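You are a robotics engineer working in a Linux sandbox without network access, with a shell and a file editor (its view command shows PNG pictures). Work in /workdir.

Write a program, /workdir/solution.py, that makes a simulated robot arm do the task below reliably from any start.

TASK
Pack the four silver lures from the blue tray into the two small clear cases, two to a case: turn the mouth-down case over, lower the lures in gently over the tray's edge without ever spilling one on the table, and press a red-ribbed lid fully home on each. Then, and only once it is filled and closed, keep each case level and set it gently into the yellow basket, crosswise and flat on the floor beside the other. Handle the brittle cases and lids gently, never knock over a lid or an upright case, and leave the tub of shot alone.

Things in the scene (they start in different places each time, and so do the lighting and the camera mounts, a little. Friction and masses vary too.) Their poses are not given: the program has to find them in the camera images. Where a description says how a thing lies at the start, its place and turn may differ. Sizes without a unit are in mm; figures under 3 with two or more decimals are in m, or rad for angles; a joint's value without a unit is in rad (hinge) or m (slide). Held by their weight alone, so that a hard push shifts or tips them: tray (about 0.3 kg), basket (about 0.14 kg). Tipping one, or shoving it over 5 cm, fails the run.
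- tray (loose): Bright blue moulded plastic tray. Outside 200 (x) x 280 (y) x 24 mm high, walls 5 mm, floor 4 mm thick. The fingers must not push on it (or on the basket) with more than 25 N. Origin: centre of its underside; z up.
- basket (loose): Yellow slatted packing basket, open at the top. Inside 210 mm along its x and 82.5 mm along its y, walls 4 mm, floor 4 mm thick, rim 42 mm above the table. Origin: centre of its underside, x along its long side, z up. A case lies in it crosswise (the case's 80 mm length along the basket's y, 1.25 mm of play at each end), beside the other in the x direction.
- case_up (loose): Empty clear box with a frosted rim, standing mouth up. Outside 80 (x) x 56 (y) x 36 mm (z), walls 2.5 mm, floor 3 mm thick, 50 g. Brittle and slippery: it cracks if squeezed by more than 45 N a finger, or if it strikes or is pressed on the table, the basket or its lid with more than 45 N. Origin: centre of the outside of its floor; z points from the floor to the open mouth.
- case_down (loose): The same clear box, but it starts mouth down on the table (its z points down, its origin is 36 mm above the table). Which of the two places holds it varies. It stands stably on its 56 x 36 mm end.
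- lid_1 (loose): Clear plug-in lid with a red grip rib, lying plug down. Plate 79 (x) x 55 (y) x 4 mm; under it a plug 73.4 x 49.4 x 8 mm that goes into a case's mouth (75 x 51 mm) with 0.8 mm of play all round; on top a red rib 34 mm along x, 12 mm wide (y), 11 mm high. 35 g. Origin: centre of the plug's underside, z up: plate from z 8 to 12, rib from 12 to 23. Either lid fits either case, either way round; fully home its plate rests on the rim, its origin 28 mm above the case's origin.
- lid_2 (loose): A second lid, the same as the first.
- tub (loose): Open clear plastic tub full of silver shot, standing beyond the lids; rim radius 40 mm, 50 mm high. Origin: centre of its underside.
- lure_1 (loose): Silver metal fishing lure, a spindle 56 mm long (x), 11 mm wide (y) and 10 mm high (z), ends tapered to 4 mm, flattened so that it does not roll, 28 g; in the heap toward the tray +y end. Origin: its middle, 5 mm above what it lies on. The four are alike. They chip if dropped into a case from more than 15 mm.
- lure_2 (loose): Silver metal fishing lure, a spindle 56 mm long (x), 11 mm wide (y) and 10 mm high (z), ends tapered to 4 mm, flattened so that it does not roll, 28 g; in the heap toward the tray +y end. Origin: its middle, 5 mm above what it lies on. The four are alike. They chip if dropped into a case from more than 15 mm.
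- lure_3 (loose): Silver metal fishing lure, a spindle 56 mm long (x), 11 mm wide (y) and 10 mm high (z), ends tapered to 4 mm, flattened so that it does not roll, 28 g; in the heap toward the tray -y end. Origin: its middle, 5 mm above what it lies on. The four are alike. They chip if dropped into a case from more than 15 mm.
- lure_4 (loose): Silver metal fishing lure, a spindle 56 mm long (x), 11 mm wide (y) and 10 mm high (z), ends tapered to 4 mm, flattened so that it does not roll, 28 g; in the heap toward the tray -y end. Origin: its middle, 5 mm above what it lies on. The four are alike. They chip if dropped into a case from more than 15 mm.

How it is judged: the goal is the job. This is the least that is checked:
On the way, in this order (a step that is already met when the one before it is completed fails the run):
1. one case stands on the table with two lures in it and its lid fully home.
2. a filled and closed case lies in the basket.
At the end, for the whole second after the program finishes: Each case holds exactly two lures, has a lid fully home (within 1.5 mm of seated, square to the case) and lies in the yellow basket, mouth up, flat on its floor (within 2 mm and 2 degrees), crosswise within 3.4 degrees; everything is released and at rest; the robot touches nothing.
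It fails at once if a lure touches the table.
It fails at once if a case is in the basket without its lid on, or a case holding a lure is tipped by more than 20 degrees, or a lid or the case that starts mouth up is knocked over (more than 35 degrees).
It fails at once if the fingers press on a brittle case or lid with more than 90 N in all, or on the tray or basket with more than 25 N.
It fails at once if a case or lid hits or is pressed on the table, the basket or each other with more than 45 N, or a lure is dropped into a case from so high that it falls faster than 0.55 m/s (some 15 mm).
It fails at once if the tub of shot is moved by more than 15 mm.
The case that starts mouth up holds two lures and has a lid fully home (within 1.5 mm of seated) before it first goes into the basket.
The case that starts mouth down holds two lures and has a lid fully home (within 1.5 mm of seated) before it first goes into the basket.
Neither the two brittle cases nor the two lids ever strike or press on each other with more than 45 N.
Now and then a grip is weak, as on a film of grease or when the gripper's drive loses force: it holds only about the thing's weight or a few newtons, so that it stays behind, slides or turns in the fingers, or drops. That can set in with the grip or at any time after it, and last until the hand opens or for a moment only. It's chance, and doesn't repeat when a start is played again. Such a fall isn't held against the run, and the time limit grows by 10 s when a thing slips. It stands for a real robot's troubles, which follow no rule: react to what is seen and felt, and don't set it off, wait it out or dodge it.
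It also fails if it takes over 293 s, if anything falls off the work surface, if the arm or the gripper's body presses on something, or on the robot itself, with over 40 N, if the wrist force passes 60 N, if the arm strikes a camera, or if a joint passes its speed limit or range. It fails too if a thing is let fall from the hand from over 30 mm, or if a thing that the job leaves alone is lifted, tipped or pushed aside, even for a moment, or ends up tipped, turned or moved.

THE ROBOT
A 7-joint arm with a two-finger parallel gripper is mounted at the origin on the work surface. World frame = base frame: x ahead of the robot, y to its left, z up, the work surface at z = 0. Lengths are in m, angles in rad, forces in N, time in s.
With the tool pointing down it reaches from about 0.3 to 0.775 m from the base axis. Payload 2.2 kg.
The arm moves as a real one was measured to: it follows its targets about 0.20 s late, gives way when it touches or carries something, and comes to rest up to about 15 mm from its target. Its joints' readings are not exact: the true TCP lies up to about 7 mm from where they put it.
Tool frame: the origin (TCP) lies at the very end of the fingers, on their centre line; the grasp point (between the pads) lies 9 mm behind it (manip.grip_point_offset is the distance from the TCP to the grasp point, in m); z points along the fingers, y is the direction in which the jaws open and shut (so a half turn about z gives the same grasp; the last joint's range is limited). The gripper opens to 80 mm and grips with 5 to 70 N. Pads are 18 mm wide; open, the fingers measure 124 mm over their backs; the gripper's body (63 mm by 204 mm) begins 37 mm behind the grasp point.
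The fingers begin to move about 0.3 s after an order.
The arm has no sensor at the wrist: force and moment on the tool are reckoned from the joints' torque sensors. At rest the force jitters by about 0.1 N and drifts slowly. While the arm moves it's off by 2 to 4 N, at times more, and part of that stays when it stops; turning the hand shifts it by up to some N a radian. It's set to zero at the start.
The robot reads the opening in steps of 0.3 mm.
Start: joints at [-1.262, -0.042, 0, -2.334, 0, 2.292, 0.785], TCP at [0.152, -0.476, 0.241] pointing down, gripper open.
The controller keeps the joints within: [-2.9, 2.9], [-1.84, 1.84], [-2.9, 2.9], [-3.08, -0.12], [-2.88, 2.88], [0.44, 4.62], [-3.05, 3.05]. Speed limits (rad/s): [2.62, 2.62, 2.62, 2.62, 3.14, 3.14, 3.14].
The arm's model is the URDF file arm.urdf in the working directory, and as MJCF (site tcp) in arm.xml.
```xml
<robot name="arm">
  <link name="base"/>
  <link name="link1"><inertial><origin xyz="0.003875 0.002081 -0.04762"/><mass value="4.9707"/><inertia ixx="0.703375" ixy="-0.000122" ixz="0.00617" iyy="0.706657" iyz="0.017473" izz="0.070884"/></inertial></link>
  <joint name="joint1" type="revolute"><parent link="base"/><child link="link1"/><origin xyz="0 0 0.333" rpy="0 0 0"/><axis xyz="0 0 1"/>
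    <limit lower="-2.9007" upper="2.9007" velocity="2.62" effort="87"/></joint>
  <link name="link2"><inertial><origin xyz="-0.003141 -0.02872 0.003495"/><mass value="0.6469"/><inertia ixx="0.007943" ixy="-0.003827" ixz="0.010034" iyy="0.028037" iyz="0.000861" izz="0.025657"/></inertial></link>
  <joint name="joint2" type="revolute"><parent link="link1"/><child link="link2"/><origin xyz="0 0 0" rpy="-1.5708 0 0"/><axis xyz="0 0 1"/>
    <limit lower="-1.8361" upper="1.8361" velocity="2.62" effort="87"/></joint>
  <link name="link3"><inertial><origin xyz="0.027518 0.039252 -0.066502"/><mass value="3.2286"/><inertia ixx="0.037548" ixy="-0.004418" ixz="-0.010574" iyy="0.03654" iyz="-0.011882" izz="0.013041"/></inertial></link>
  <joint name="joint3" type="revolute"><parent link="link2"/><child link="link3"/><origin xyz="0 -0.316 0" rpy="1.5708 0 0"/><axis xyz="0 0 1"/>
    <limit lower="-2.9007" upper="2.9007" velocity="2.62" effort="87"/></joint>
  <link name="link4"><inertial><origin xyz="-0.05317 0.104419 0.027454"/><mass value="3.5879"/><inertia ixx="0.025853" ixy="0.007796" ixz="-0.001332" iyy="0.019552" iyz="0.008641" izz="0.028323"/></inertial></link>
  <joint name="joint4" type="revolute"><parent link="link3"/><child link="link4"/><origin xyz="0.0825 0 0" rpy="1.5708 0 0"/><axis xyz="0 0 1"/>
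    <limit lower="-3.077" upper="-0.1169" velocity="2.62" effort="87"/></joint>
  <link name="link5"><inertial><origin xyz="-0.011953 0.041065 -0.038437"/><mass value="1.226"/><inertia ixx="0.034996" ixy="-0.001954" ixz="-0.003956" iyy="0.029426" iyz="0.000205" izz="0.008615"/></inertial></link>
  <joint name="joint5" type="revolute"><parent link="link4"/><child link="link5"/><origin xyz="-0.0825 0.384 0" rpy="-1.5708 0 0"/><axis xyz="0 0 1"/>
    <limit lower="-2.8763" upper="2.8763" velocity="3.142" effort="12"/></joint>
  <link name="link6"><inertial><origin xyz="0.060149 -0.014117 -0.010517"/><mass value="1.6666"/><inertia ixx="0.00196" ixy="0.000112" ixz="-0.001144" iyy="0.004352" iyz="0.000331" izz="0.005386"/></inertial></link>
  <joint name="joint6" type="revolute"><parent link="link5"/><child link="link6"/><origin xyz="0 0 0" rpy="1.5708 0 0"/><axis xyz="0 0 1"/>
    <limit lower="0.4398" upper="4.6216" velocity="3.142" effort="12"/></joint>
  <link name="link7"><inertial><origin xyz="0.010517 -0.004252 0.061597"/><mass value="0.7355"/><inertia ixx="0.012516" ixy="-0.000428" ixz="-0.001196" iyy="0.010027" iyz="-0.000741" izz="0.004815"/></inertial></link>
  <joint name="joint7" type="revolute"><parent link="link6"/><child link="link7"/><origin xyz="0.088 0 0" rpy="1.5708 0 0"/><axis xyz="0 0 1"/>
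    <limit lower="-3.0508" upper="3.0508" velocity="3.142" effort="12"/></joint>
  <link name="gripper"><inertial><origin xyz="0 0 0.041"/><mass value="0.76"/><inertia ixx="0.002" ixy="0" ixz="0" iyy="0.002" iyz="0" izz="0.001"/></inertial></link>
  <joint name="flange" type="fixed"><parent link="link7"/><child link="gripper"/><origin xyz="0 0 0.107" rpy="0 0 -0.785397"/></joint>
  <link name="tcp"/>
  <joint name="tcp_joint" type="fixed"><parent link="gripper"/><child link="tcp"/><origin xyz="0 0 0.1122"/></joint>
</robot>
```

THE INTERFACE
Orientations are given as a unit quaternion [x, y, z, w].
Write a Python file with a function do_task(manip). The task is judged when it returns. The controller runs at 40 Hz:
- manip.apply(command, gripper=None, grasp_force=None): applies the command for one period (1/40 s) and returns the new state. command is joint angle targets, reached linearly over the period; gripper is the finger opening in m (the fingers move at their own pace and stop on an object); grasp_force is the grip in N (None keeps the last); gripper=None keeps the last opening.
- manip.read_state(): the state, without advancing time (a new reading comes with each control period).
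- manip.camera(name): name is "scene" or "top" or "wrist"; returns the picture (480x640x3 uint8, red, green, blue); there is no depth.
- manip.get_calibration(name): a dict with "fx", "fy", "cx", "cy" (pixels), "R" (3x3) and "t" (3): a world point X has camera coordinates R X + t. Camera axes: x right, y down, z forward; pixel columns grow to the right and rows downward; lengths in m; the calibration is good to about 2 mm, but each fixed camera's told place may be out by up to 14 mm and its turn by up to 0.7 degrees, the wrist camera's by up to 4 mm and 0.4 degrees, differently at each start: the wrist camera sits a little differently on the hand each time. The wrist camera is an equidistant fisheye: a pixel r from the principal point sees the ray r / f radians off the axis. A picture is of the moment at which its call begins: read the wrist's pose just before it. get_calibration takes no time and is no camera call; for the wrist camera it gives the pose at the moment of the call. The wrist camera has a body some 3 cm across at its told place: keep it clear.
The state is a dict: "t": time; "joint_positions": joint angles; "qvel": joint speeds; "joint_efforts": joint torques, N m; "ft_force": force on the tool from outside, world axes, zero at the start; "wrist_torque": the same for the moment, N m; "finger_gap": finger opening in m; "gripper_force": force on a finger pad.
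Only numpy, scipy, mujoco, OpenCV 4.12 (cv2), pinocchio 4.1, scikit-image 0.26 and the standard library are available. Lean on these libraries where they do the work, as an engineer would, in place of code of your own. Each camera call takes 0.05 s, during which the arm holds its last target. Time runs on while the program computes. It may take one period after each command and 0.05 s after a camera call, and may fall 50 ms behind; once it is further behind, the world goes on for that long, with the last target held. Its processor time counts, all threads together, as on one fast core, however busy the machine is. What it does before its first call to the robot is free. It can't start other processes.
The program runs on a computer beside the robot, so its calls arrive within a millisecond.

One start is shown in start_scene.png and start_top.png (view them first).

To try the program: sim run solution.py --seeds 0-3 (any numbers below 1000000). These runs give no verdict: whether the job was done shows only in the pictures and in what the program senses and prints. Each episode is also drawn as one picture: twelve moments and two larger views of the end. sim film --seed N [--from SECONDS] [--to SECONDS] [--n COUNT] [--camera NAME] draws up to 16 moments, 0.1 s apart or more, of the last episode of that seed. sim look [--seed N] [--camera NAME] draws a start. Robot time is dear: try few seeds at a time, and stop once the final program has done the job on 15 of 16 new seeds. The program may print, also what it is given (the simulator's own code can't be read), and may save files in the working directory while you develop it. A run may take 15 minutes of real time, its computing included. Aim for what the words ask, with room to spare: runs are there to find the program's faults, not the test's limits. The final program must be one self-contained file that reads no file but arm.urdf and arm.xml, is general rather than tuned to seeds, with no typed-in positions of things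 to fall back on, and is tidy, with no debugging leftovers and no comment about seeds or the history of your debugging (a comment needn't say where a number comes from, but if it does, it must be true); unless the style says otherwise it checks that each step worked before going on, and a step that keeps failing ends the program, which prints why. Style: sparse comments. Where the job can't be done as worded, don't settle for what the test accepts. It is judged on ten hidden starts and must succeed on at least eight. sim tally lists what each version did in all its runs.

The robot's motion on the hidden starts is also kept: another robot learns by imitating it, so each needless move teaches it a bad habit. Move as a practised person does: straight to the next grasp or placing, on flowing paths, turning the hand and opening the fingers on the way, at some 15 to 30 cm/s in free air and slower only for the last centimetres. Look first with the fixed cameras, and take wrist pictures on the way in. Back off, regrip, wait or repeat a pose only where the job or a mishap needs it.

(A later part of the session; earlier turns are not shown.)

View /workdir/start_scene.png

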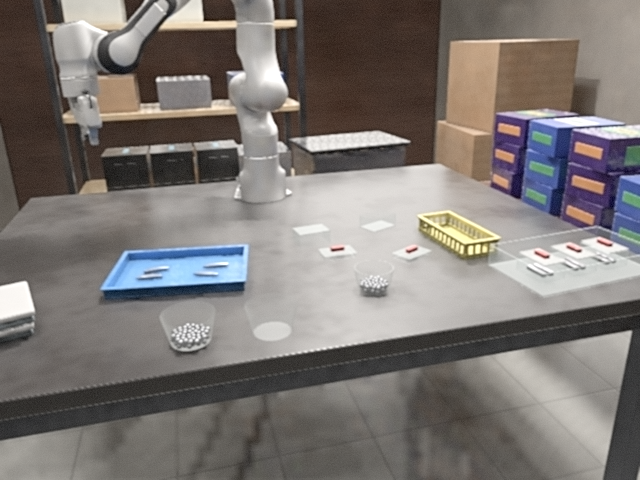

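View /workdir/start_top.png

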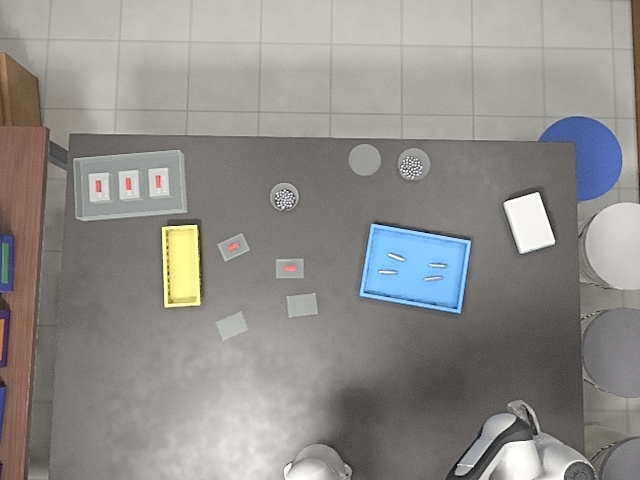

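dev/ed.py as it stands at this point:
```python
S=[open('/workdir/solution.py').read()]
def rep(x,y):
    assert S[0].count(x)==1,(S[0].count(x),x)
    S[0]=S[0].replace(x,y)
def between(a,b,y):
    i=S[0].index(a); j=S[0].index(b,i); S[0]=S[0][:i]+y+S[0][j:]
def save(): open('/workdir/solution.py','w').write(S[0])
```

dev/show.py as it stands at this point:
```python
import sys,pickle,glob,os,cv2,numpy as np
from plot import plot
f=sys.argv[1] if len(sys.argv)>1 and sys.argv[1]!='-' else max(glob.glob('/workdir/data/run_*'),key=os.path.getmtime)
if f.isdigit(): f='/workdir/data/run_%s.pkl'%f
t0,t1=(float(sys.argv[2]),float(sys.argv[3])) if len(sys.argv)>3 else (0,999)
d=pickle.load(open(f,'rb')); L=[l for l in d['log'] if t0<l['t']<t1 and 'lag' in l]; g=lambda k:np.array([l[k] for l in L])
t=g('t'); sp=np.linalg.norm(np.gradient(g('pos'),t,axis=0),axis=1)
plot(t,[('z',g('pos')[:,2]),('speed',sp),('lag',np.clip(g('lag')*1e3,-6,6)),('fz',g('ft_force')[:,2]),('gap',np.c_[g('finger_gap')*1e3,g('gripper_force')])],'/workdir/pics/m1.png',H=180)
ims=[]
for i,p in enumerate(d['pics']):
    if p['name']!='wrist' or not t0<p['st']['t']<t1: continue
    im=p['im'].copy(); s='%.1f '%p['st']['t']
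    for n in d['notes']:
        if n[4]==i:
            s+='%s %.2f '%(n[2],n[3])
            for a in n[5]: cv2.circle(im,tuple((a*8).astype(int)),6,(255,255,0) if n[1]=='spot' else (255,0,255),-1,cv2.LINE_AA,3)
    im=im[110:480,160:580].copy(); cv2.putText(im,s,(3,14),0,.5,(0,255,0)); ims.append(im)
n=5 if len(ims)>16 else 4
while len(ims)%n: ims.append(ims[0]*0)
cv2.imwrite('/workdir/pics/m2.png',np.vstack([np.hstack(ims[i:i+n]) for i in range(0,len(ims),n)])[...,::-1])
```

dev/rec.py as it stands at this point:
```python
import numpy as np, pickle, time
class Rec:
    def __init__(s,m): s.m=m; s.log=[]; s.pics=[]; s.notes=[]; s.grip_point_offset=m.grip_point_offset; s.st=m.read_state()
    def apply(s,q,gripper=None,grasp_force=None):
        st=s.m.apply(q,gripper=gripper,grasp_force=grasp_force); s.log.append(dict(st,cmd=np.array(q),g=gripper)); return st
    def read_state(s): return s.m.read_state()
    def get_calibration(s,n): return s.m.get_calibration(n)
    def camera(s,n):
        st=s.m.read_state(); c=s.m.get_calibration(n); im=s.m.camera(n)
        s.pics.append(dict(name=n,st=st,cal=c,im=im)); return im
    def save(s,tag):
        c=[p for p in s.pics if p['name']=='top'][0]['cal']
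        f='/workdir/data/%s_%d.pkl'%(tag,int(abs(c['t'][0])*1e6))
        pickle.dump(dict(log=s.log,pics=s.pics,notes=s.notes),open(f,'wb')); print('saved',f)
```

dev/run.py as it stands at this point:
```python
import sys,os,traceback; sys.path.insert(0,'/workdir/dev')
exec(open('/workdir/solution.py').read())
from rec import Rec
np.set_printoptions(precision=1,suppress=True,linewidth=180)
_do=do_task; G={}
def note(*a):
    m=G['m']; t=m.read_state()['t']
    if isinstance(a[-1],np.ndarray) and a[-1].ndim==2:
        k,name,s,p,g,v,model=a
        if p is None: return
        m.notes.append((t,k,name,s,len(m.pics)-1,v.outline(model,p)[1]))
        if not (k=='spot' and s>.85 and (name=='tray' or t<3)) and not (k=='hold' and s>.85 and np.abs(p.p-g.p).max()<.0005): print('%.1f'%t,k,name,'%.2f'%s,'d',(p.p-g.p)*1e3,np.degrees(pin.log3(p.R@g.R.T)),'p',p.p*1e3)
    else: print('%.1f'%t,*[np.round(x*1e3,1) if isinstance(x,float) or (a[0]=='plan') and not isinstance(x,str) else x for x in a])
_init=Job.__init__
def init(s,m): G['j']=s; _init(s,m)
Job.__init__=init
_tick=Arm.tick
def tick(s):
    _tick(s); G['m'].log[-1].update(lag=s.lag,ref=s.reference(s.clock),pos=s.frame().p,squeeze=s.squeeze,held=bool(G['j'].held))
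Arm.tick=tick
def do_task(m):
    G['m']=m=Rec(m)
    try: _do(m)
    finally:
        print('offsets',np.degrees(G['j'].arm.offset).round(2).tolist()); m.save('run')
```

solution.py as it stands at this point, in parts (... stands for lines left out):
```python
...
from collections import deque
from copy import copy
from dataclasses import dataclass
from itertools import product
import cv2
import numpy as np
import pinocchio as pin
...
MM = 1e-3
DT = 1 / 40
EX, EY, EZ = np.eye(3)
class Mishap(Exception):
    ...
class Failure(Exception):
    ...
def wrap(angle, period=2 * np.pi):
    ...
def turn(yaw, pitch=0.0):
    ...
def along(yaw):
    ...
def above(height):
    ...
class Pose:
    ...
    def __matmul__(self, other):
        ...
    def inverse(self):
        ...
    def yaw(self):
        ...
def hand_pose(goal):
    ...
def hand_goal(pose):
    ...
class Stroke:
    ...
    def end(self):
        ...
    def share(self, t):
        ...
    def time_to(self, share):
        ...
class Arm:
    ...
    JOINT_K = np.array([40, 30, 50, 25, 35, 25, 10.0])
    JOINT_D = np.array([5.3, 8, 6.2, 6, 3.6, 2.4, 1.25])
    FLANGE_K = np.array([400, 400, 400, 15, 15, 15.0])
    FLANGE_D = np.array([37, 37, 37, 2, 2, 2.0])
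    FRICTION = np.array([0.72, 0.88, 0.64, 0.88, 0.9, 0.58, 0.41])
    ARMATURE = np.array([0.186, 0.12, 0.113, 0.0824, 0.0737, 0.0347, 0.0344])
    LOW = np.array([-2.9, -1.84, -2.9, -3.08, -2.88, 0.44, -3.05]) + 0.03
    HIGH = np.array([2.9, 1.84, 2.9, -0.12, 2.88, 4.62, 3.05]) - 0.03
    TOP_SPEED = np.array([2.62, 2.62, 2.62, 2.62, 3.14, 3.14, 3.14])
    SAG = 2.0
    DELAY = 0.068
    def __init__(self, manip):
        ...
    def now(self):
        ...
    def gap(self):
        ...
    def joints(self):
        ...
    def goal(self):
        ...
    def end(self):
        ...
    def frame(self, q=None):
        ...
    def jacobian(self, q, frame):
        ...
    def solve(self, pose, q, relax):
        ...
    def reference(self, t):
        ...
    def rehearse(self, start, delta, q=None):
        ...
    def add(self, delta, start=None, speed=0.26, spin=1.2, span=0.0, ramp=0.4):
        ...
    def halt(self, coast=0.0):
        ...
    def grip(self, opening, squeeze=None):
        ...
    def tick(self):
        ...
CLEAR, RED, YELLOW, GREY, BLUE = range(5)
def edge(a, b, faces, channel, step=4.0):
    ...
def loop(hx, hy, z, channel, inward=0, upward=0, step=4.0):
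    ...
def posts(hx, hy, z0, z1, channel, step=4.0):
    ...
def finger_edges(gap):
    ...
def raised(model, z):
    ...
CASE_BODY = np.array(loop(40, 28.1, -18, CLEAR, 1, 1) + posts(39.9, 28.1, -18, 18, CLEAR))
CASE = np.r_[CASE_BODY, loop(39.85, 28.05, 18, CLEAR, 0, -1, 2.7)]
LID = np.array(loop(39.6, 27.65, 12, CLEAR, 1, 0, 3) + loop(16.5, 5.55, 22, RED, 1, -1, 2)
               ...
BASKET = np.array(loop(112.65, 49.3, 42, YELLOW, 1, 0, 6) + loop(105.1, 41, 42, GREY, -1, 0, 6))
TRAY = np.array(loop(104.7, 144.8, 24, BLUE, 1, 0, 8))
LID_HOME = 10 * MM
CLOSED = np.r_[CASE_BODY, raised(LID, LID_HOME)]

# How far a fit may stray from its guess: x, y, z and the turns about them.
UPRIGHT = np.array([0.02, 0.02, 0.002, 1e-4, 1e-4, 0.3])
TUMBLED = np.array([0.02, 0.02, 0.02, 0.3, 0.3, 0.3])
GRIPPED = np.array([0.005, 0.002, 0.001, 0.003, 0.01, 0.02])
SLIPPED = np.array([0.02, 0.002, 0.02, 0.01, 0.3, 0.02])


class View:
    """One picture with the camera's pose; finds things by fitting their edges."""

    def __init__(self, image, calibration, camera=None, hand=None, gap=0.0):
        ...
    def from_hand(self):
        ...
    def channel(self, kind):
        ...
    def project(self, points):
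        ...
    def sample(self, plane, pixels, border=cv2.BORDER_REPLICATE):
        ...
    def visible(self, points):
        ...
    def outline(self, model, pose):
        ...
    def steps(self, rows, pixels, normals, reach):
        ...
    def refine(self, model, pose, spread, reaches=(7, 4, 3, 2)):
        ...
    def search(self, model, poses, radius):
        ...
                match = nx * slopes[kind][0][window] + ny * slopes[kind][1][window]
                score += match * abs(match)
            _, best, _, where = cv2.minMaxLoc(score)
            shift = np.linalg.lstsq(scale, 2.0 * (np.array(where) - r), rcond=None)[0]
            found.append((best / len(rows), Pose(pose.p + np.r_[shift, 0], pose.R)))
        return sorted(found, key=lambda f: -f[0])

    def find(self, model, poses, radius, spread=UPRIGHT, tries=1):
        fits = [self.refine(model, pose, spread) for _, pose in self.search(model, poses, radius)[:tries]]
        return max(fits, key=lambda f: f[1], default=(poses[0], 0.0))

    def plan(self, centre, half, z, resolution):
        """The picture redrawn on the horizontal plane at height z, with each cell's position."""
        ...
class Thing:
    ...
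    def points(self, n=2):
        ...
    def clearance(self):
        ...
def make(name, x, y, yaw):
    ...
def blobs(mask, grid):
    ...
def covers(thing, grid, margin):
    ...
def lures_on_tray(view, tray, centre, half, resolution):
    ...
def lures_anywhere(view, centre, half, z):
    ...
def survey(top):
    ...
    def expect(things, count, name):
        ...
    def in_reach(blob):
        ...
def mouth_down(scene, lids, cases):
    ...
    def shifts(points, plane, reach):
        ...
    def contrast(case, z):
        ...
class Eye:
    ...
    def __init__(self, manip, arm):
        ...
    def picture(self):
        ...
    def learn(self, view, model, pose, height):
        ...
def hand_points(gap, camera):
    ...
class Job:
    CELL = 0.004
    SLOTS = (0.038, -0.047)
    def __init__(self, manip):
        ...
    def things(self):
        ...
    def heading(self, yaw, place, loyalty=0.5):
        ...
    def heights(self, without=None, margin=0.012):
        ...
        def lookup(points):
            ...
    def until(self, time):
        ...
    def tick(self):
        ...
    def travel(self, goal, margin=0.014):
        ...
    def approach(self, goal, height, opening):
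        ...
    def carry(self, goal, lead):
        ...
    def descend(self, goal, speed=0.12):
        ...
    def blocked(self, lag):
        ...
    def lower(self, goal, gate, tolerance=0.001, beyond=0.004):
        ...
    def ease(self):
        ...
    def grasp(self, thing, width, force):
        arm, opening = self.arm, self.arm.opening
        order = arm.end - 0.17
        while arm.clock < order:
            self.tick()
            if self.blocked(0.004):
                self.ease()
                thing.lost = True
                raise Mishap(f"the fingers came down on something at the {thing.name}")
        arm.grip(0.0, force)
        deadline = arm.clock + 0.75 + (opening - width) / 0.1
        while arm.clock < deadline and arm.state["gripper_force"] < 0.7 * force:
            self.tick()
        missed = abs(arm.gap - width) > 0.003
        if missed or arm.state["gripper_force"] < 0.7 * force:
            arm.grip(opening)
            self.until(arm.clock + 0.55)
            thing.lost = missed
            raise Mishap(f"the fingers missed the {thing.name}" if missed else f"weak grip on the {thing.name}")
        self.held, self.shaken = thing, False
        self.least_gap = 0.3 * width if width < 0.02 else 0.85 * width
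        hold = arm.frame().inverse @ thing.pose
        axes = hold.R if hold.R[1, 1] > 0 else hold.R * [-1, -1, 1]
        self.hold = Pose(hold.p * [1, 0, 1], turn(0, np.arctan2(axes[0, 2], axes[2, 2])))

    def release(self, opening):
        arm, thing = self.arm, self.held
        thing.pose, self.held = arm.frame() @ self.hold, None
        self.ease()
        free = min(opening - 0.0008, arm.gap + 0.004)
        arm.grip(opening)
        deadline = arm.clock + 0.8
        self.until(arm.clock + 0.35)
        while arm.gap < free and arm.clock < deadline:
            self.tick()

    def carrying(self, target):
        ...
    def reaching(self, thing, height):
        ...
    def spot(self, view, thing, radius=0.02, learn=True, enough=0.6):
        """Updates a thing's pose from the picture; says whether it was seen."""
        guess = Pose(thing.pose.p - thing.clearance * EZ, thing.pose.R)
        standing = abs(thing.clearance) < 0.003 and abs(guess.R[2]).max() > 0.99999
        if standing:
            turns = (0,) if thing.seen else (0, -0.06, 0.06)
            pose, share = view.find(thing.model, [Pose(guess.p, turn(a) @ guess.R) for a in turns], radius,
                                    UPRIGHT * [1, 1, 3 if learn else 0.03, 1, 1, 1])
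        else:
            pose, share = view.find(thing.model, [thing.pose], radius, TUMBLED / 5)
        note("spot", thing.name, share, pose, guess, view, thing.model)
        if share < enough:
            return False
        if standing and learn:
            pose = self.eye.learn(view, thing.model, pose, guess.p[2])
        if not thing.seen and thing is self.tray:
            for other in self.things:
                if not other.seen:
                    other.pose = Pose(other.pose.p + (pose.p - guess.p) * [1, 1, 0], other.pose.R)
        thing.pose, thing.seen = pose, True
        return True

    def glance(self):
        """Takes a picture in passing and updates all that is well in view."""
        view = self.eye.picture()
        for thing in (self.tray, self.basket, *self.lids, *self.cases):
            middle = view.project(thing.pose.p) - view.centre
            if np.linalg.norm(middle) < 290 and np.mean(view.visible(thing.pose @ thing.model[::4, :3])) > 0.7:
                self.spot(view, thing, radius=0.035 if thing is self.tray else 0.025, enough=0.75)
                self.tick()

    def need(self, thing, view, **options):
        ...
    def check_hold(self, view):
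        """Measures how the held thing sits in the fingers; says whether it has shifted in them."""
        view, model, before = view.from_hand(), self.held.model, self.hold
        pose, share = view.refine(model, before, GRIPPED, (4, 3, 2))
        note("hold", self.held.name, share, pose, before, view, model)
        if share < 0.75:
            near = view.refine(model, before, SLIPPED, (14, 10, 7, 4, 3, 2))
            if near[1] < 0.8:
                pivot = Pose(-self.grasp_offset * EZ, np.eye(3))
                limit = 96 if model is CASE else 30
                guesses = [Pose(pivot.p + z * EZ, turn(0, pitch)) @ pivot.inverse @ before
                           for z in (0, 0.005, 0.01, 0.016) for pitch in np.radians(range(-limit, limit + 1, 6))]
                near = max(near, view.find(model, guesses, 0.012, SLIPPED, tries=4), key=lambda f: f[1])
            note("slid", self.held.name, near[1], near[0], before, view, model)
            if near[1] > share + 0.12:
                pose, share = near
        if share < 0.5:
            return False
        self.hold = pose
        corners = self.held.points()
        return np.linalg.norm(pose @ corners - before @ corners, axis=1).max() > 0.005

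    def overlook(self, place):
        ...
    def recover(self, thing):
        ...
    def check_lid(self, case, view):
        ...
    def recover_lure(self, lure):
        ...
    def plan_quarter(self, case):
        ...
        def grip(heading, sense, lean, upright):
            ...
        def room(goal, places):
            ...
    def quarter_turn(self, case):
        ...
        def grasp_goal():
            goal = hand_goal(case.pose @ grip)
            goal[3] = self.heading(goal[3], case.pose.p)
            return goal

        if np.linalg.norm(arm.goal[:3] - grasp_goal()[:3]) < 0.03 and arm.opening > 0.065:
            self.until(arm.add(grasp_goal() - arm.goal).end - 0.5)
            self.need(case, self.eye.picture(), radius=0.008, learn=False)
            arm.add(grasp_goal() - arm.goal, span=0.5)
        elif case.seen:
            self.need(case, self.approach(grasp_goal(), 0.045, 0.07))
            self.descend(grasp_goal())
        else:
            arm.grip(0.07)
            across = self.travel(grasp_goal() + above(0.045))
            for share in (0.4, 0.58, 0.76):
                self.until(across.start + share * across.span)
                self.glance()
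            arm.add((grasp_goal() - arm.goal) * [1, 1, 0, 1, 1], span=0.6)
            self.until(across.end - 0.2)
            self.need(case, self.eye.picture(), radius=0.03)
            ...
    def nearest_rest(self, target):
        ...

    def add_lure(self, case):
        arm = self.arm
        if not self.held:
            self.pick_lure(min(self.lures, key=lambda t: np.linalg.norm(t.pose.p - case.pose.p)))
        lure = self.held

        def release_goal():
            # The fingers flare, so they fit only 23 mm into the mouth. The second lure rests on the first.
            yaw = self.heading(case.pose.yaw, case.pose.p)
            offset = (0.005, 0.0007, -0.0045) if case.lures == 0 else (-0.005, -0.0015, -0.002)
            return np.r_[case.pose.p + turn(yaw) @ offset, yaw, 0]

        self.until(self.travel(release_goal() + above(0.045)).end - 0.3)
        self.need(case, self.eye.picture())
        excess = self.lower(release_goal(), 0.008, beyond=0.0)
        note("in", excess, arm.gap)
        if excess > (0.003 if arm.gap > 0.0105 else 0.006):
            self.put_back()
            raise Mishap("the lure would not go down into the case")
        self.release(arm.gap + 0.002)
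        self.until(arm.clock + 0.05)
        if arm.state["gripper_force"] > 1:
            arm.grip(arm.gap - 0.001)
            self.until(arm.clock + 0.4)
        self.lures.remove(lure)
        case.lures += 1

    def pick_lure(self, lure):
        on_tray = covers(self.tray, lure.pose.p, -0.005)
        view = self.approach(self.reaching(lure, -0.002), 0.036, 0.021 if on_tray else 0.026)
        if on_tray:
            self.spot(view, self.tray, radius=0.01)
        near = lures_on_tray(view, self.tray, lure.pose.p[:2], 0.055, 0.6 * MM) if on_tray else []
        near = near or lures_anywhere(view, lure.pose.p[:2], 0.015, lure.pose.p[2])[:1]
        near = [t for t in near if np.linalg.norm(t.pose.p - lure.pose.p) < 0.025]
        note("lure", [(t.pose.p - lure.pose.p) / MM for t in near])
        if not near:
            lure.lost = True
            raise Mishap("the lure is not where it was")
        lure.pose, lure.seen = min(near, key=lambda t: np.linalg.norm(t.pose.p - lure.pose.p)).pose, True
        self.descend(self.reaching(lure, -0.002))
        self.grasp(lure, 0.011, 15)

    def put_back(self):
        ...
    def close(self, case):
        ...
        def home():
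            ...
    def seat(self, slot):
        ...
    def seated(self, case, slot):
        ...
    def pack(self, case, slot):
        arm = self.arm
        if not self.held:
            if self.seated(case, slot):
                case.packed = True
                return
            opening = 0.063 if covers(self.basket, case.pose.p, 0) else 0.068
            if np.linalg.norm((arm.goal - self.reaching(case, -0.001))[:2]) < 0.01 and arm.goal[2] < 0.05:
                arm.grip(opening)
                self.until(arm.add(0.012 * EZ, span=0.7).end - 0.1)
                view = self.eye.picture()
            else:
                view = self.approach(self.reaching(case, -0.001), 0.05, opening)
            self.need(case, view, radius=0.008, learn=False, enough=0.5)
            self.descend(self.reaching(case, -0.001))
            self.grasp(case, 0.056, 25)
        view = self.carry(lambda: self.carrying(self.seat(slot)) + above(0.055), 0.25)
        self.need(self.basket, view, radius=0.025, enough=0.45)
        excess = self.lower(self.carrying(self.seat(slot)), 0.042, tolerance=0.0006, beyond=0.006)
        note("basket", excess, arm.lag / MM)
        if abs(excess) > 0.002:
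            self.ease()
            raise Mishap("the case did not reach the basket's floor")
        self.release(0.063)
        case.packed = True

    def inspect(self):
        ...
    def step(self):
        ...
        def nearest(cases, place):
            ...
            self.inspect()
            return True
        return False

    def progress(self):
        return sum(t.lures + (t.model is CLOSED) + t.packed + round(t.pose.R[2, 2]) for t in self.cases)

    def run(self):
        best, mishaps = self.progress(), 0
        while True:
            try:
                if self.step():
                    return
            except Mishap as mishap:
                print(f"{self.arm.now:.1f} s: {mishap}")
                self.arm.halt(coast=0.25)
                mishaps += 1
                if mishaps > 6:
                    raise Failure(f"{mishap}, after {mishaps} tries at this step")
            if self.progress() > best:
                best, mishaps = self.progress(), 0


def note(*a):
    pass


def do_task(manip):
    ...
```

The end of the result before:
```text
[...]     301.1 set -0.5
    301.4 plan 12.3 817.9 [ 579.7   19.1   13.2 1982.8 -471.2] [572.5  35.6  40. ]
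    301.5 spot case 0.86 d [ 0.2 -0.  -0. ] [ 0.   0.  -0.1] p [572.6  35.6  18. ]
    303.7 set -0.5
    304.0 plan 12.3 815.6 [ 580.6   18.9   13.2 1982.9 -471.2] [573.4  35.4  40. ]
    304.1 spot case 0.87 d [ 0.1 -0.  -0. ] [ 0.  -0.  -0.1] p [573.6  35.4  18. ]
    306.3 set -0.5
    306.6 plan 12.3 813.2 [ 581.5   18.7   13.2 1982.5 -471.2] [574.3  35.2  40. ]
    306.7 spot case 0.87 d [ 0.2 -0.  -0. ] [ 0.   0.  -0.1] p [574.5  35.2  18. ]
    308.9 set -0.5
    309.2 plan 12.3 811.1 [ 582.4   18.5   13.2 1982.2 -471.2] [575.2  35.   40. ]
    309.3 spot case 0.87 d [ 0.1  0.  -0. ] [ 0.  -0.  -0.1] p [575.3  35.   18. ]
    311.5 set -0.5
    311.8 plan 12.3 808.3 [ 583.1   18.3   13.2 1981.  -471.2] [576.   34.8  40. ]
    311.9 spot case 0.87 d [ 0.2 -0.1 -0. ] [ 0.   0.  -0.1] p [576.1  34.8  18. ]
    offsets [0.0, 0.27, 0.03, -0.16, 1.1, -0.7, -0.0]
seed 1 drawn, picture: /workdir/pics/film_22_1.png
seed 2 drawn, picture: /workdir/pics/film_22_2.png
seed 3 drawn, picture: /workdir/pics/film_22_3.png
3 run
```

```bash
cd /workdir/dev; python3 - <<'E'
from ed import *
between("        axes = hold.R if","    def release",'''        way = [1, 1, 1] if hold.R[1, 1] > 0 else [-1, -1, 1]
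        self.hold = Pose(hold.p * [1, 0, 1], turn(0, np.arctan2(hold.R[0, 2], hold.R[2, 2])) * way)

''')
between("        if not thing.seen and thing is self.tray:","        thing.pose, thing.seen = pose, True",'''        if not thing.seen:
            for other in self.things:
                if not other.seen and not (other.name == "lure" and self.tray.seen):
                    other.pose = Pose(other.pose.p + (pose.p - guess.p) * [1, 1, 0], other.pose.R)
''')
rep('''        if standing:
            turns = (0,) if thing.seen else (0, -0.06, 0.06)
''','''        if not thing.seen:
            radius = 0.028 if any(t.seen for t in self.things) else 0.042
        if standing:
            turns = (0,) if thing.seen else (0, -0.06, 0.06)
''')
rep("radius=0.035 if thing is self.tray else 0.025, enough=0.75)","enough=0.75)")
rep("self.need(case, self.eye.picture(), radius=0.03)","self.need(case, self.eye.picture())")
rep("self.spot(view, self.tray, radius=0.01)","self.spot(view, self.tray, radius=0.004)")
rep("view, radius=0.025, enough=0.45)","view, enough=0.45)")
rep("SLIPPED = np.array([0.02, 0.002, 0.02, 0.01, 0.3, 0.02])","SLIPPED = np.array([0.02, 0.0001, 0.02, 0.002, 0.3, 0.003])")
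rep('''                near = max(near, view.find(model, guesses, 0.012, SLIPPED, tries=4), key=lambda f: f[1])
''','''                fits = [view.refine(model, Pose(guess.p * [1, 0, 1], guess.R), SLIPPED)
                        for _, guess in view.search(model, guesses, 0.012)[:4]]
                near = max([near, *fits], key=lambda f: f[1])
''')
rep("    def find(self, model, poses, radius, spread=UPRIGHT, tries=1):","    def find(self, model, poses, radius, spread=UPRIGHT):")
between("        fits = [self.refine(model, pose, spread) for _, pose in self.search","    def plan(",'''        found = self.search(model, poses, radius)
        return self.refine(model, found[0][1], spread) if found else (poses[0], 0.0)

''')
between("    def run(self):","def note(",'''    def run(self):
        best, idle, trouble = self.progress(), 0, "no progress"
        while idle < 10:
            try:
                if self.step():
                    return
            except Mishap as mishap:
                print(f"{self.arm.now:.1f} s: {mishap}")
                self.arm.halt(coast=0.25)
                trouble = mishap
            idle = 0 if self.progress() > best else idle + 1
            best = max(best, self.progress())
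        raise Failure(f"the same step keeps failing: {trouble}")


''')
save()
E
cd ..; python3 - <<'E'
s=open('dev/rec.py').read()
s=s.replace("pickle.dump(dict(log=s.log,pics=s.pics,","pickle.dump(dict(log=s.log,pics=s.pics[:60],")
open('dev/rec.py','w').write(s)
s=open('dev/run.py').read()
s=s.replace("    _tick(s);","    if s.now>130: raise Failure('dev cap')\n    _tick(s);")
s=s.replace("s>.85 and np.abs(p.p-g.p).max()<.0005","s>.75 and np.abs(p.p-g.p).max()<.001").replace("(name=='tray' or t<3)","(name=='tray' or t<3 or np.abs(p.p-g.p).max()<.001)")
open('dev/run.py','w').write(s)
E
rm data/run_*; sim run dev/run.py --seeds 1 | head -90; python3 dev/show.py
```

```text
seed 1: ran (65.96 s, 0.16 s of it while the program computed)
  peaks (forces smoothed over 0.04 s; joint_speed as a share of its limit): {'wrist_N': 9.34, 'joint_speed': 0.75}
  printed:
    0.2 plan 15.0 3144.8 [ 533.   265.7   13.8 1512.  -610.9] [414.  202.6  40. ]
    2.2 spot lid 0.66 d [  9.8 -24.1   2.2] [0.  0.  1.5] p [544.7 127.9   2.2]
    2.3 spot case 0.80 d [ 14.5 -24.7   2.3] [-0.   0.  -0.8] p [438.   41.8  20.3]
    7.3 set 0.6
    7.7 plan 15.0 2146.1 [ 426.3  181.5   57.  1707.5 -959.9] [426.9 157.3  18. ]
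    9.6 spot case 0.94 d [-0.3 -3.6 -0. ] [-0.  -0.  -0.3] p [426.6 173.7  40. ]
    13.6 set 0.0
    16.3 lure [array([-0.7, -2.4,  0. ])]
    20.5 in -0.0 10.8
    23.2 lure [array([ 0.9, -2.5,  0. ])]
    27.5 in 0.5 10.8
    30.6 lure [array([-1.4, -3.9,  0. ])]
    33.6 spot case 0.93 d [ 0.9  1.5 -0.2] [ 0.   0.  -0.4] p [436.8  44.7  17.8]
    34.9 in 0.0 10.5
    37.6 lure [array([ 1.7, -3.7,  0. ])]
    41.9 in 0.2 10.8
    43.4 spot lid 1.00 d [1.5 3.6 0.2] [-0.  -0.  -0.3] p [549.  131.1   0.2]
    46.7 lid -0.1 [-0.9 -0.3 -2.5]
    49.0 spot lid 1.00 d [2.  7.4 1.2] [-0.  -0.  -0.2] p [710.8 108.3   1.2]
    50.7 hold lid 0.27 d [-0.   0.4  0. ] [ 0. -0.  0.] p [-0.1  0.4 14.2]
    50.7 slid lid 0.86 d [ 1.2 -0.1  5.1] [-0. -0. -0.] p [ 1.1 -0.1 19.3]
    52.9 lid 7.0 [-0.8 -0.2 -2.2]
    52.9 s: the lid did not go home
    53.2 spot case 0.96 d [ 1.1 -0.3 -0. ] [0. 0. 0.] p [437.9  44.8  18. ]
    54.2 lid 7.1 [-0.7 -0.2 -2.3]
    54.2 s: the lid did not go home
    55.5 lid 7.1 [-0.7 -0.3 -2.3]
    55.5 s: the lid did not go home
    56.8 lid 7.1 [-0.7 -0.3 -2.3]
    56.8 s: the lid did not go home
    58.1 lid 6.9 [-0.7 -0.2 -2.2]
    58.1 s: the lid did not go home
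    59.4 lid 6.9 [-0.7 -0.2 -2.2]
    59.4 s: the lid did not go home
    60.7 lid 7.0 [-0.7 -0.2 -2.2]
    60.7 s: the lid did not go home
    62.0 lid 6.9 [-0.7 -0.2 -2.2]
    62.0 s: the lid did not go home
    63.3 lid 6.9 [-0.7 -0.2 -2.2]
    63.3 s: the lid did not go home
    64.6 lid 6.9 [-0.7 -0.2 -2.2]
    64.6 s: the lid did not go home
    Stopped: the same step keeps failing: the lid did not go home
    offsets [0.0, 0.19, 0.08, -0.13, 1.53, -0.07, 0.0]
    saved /workdir/data/run_50764.pkl
seed 1 drawn, picture: /workdir/pics/film_23_1.png
1 run
```

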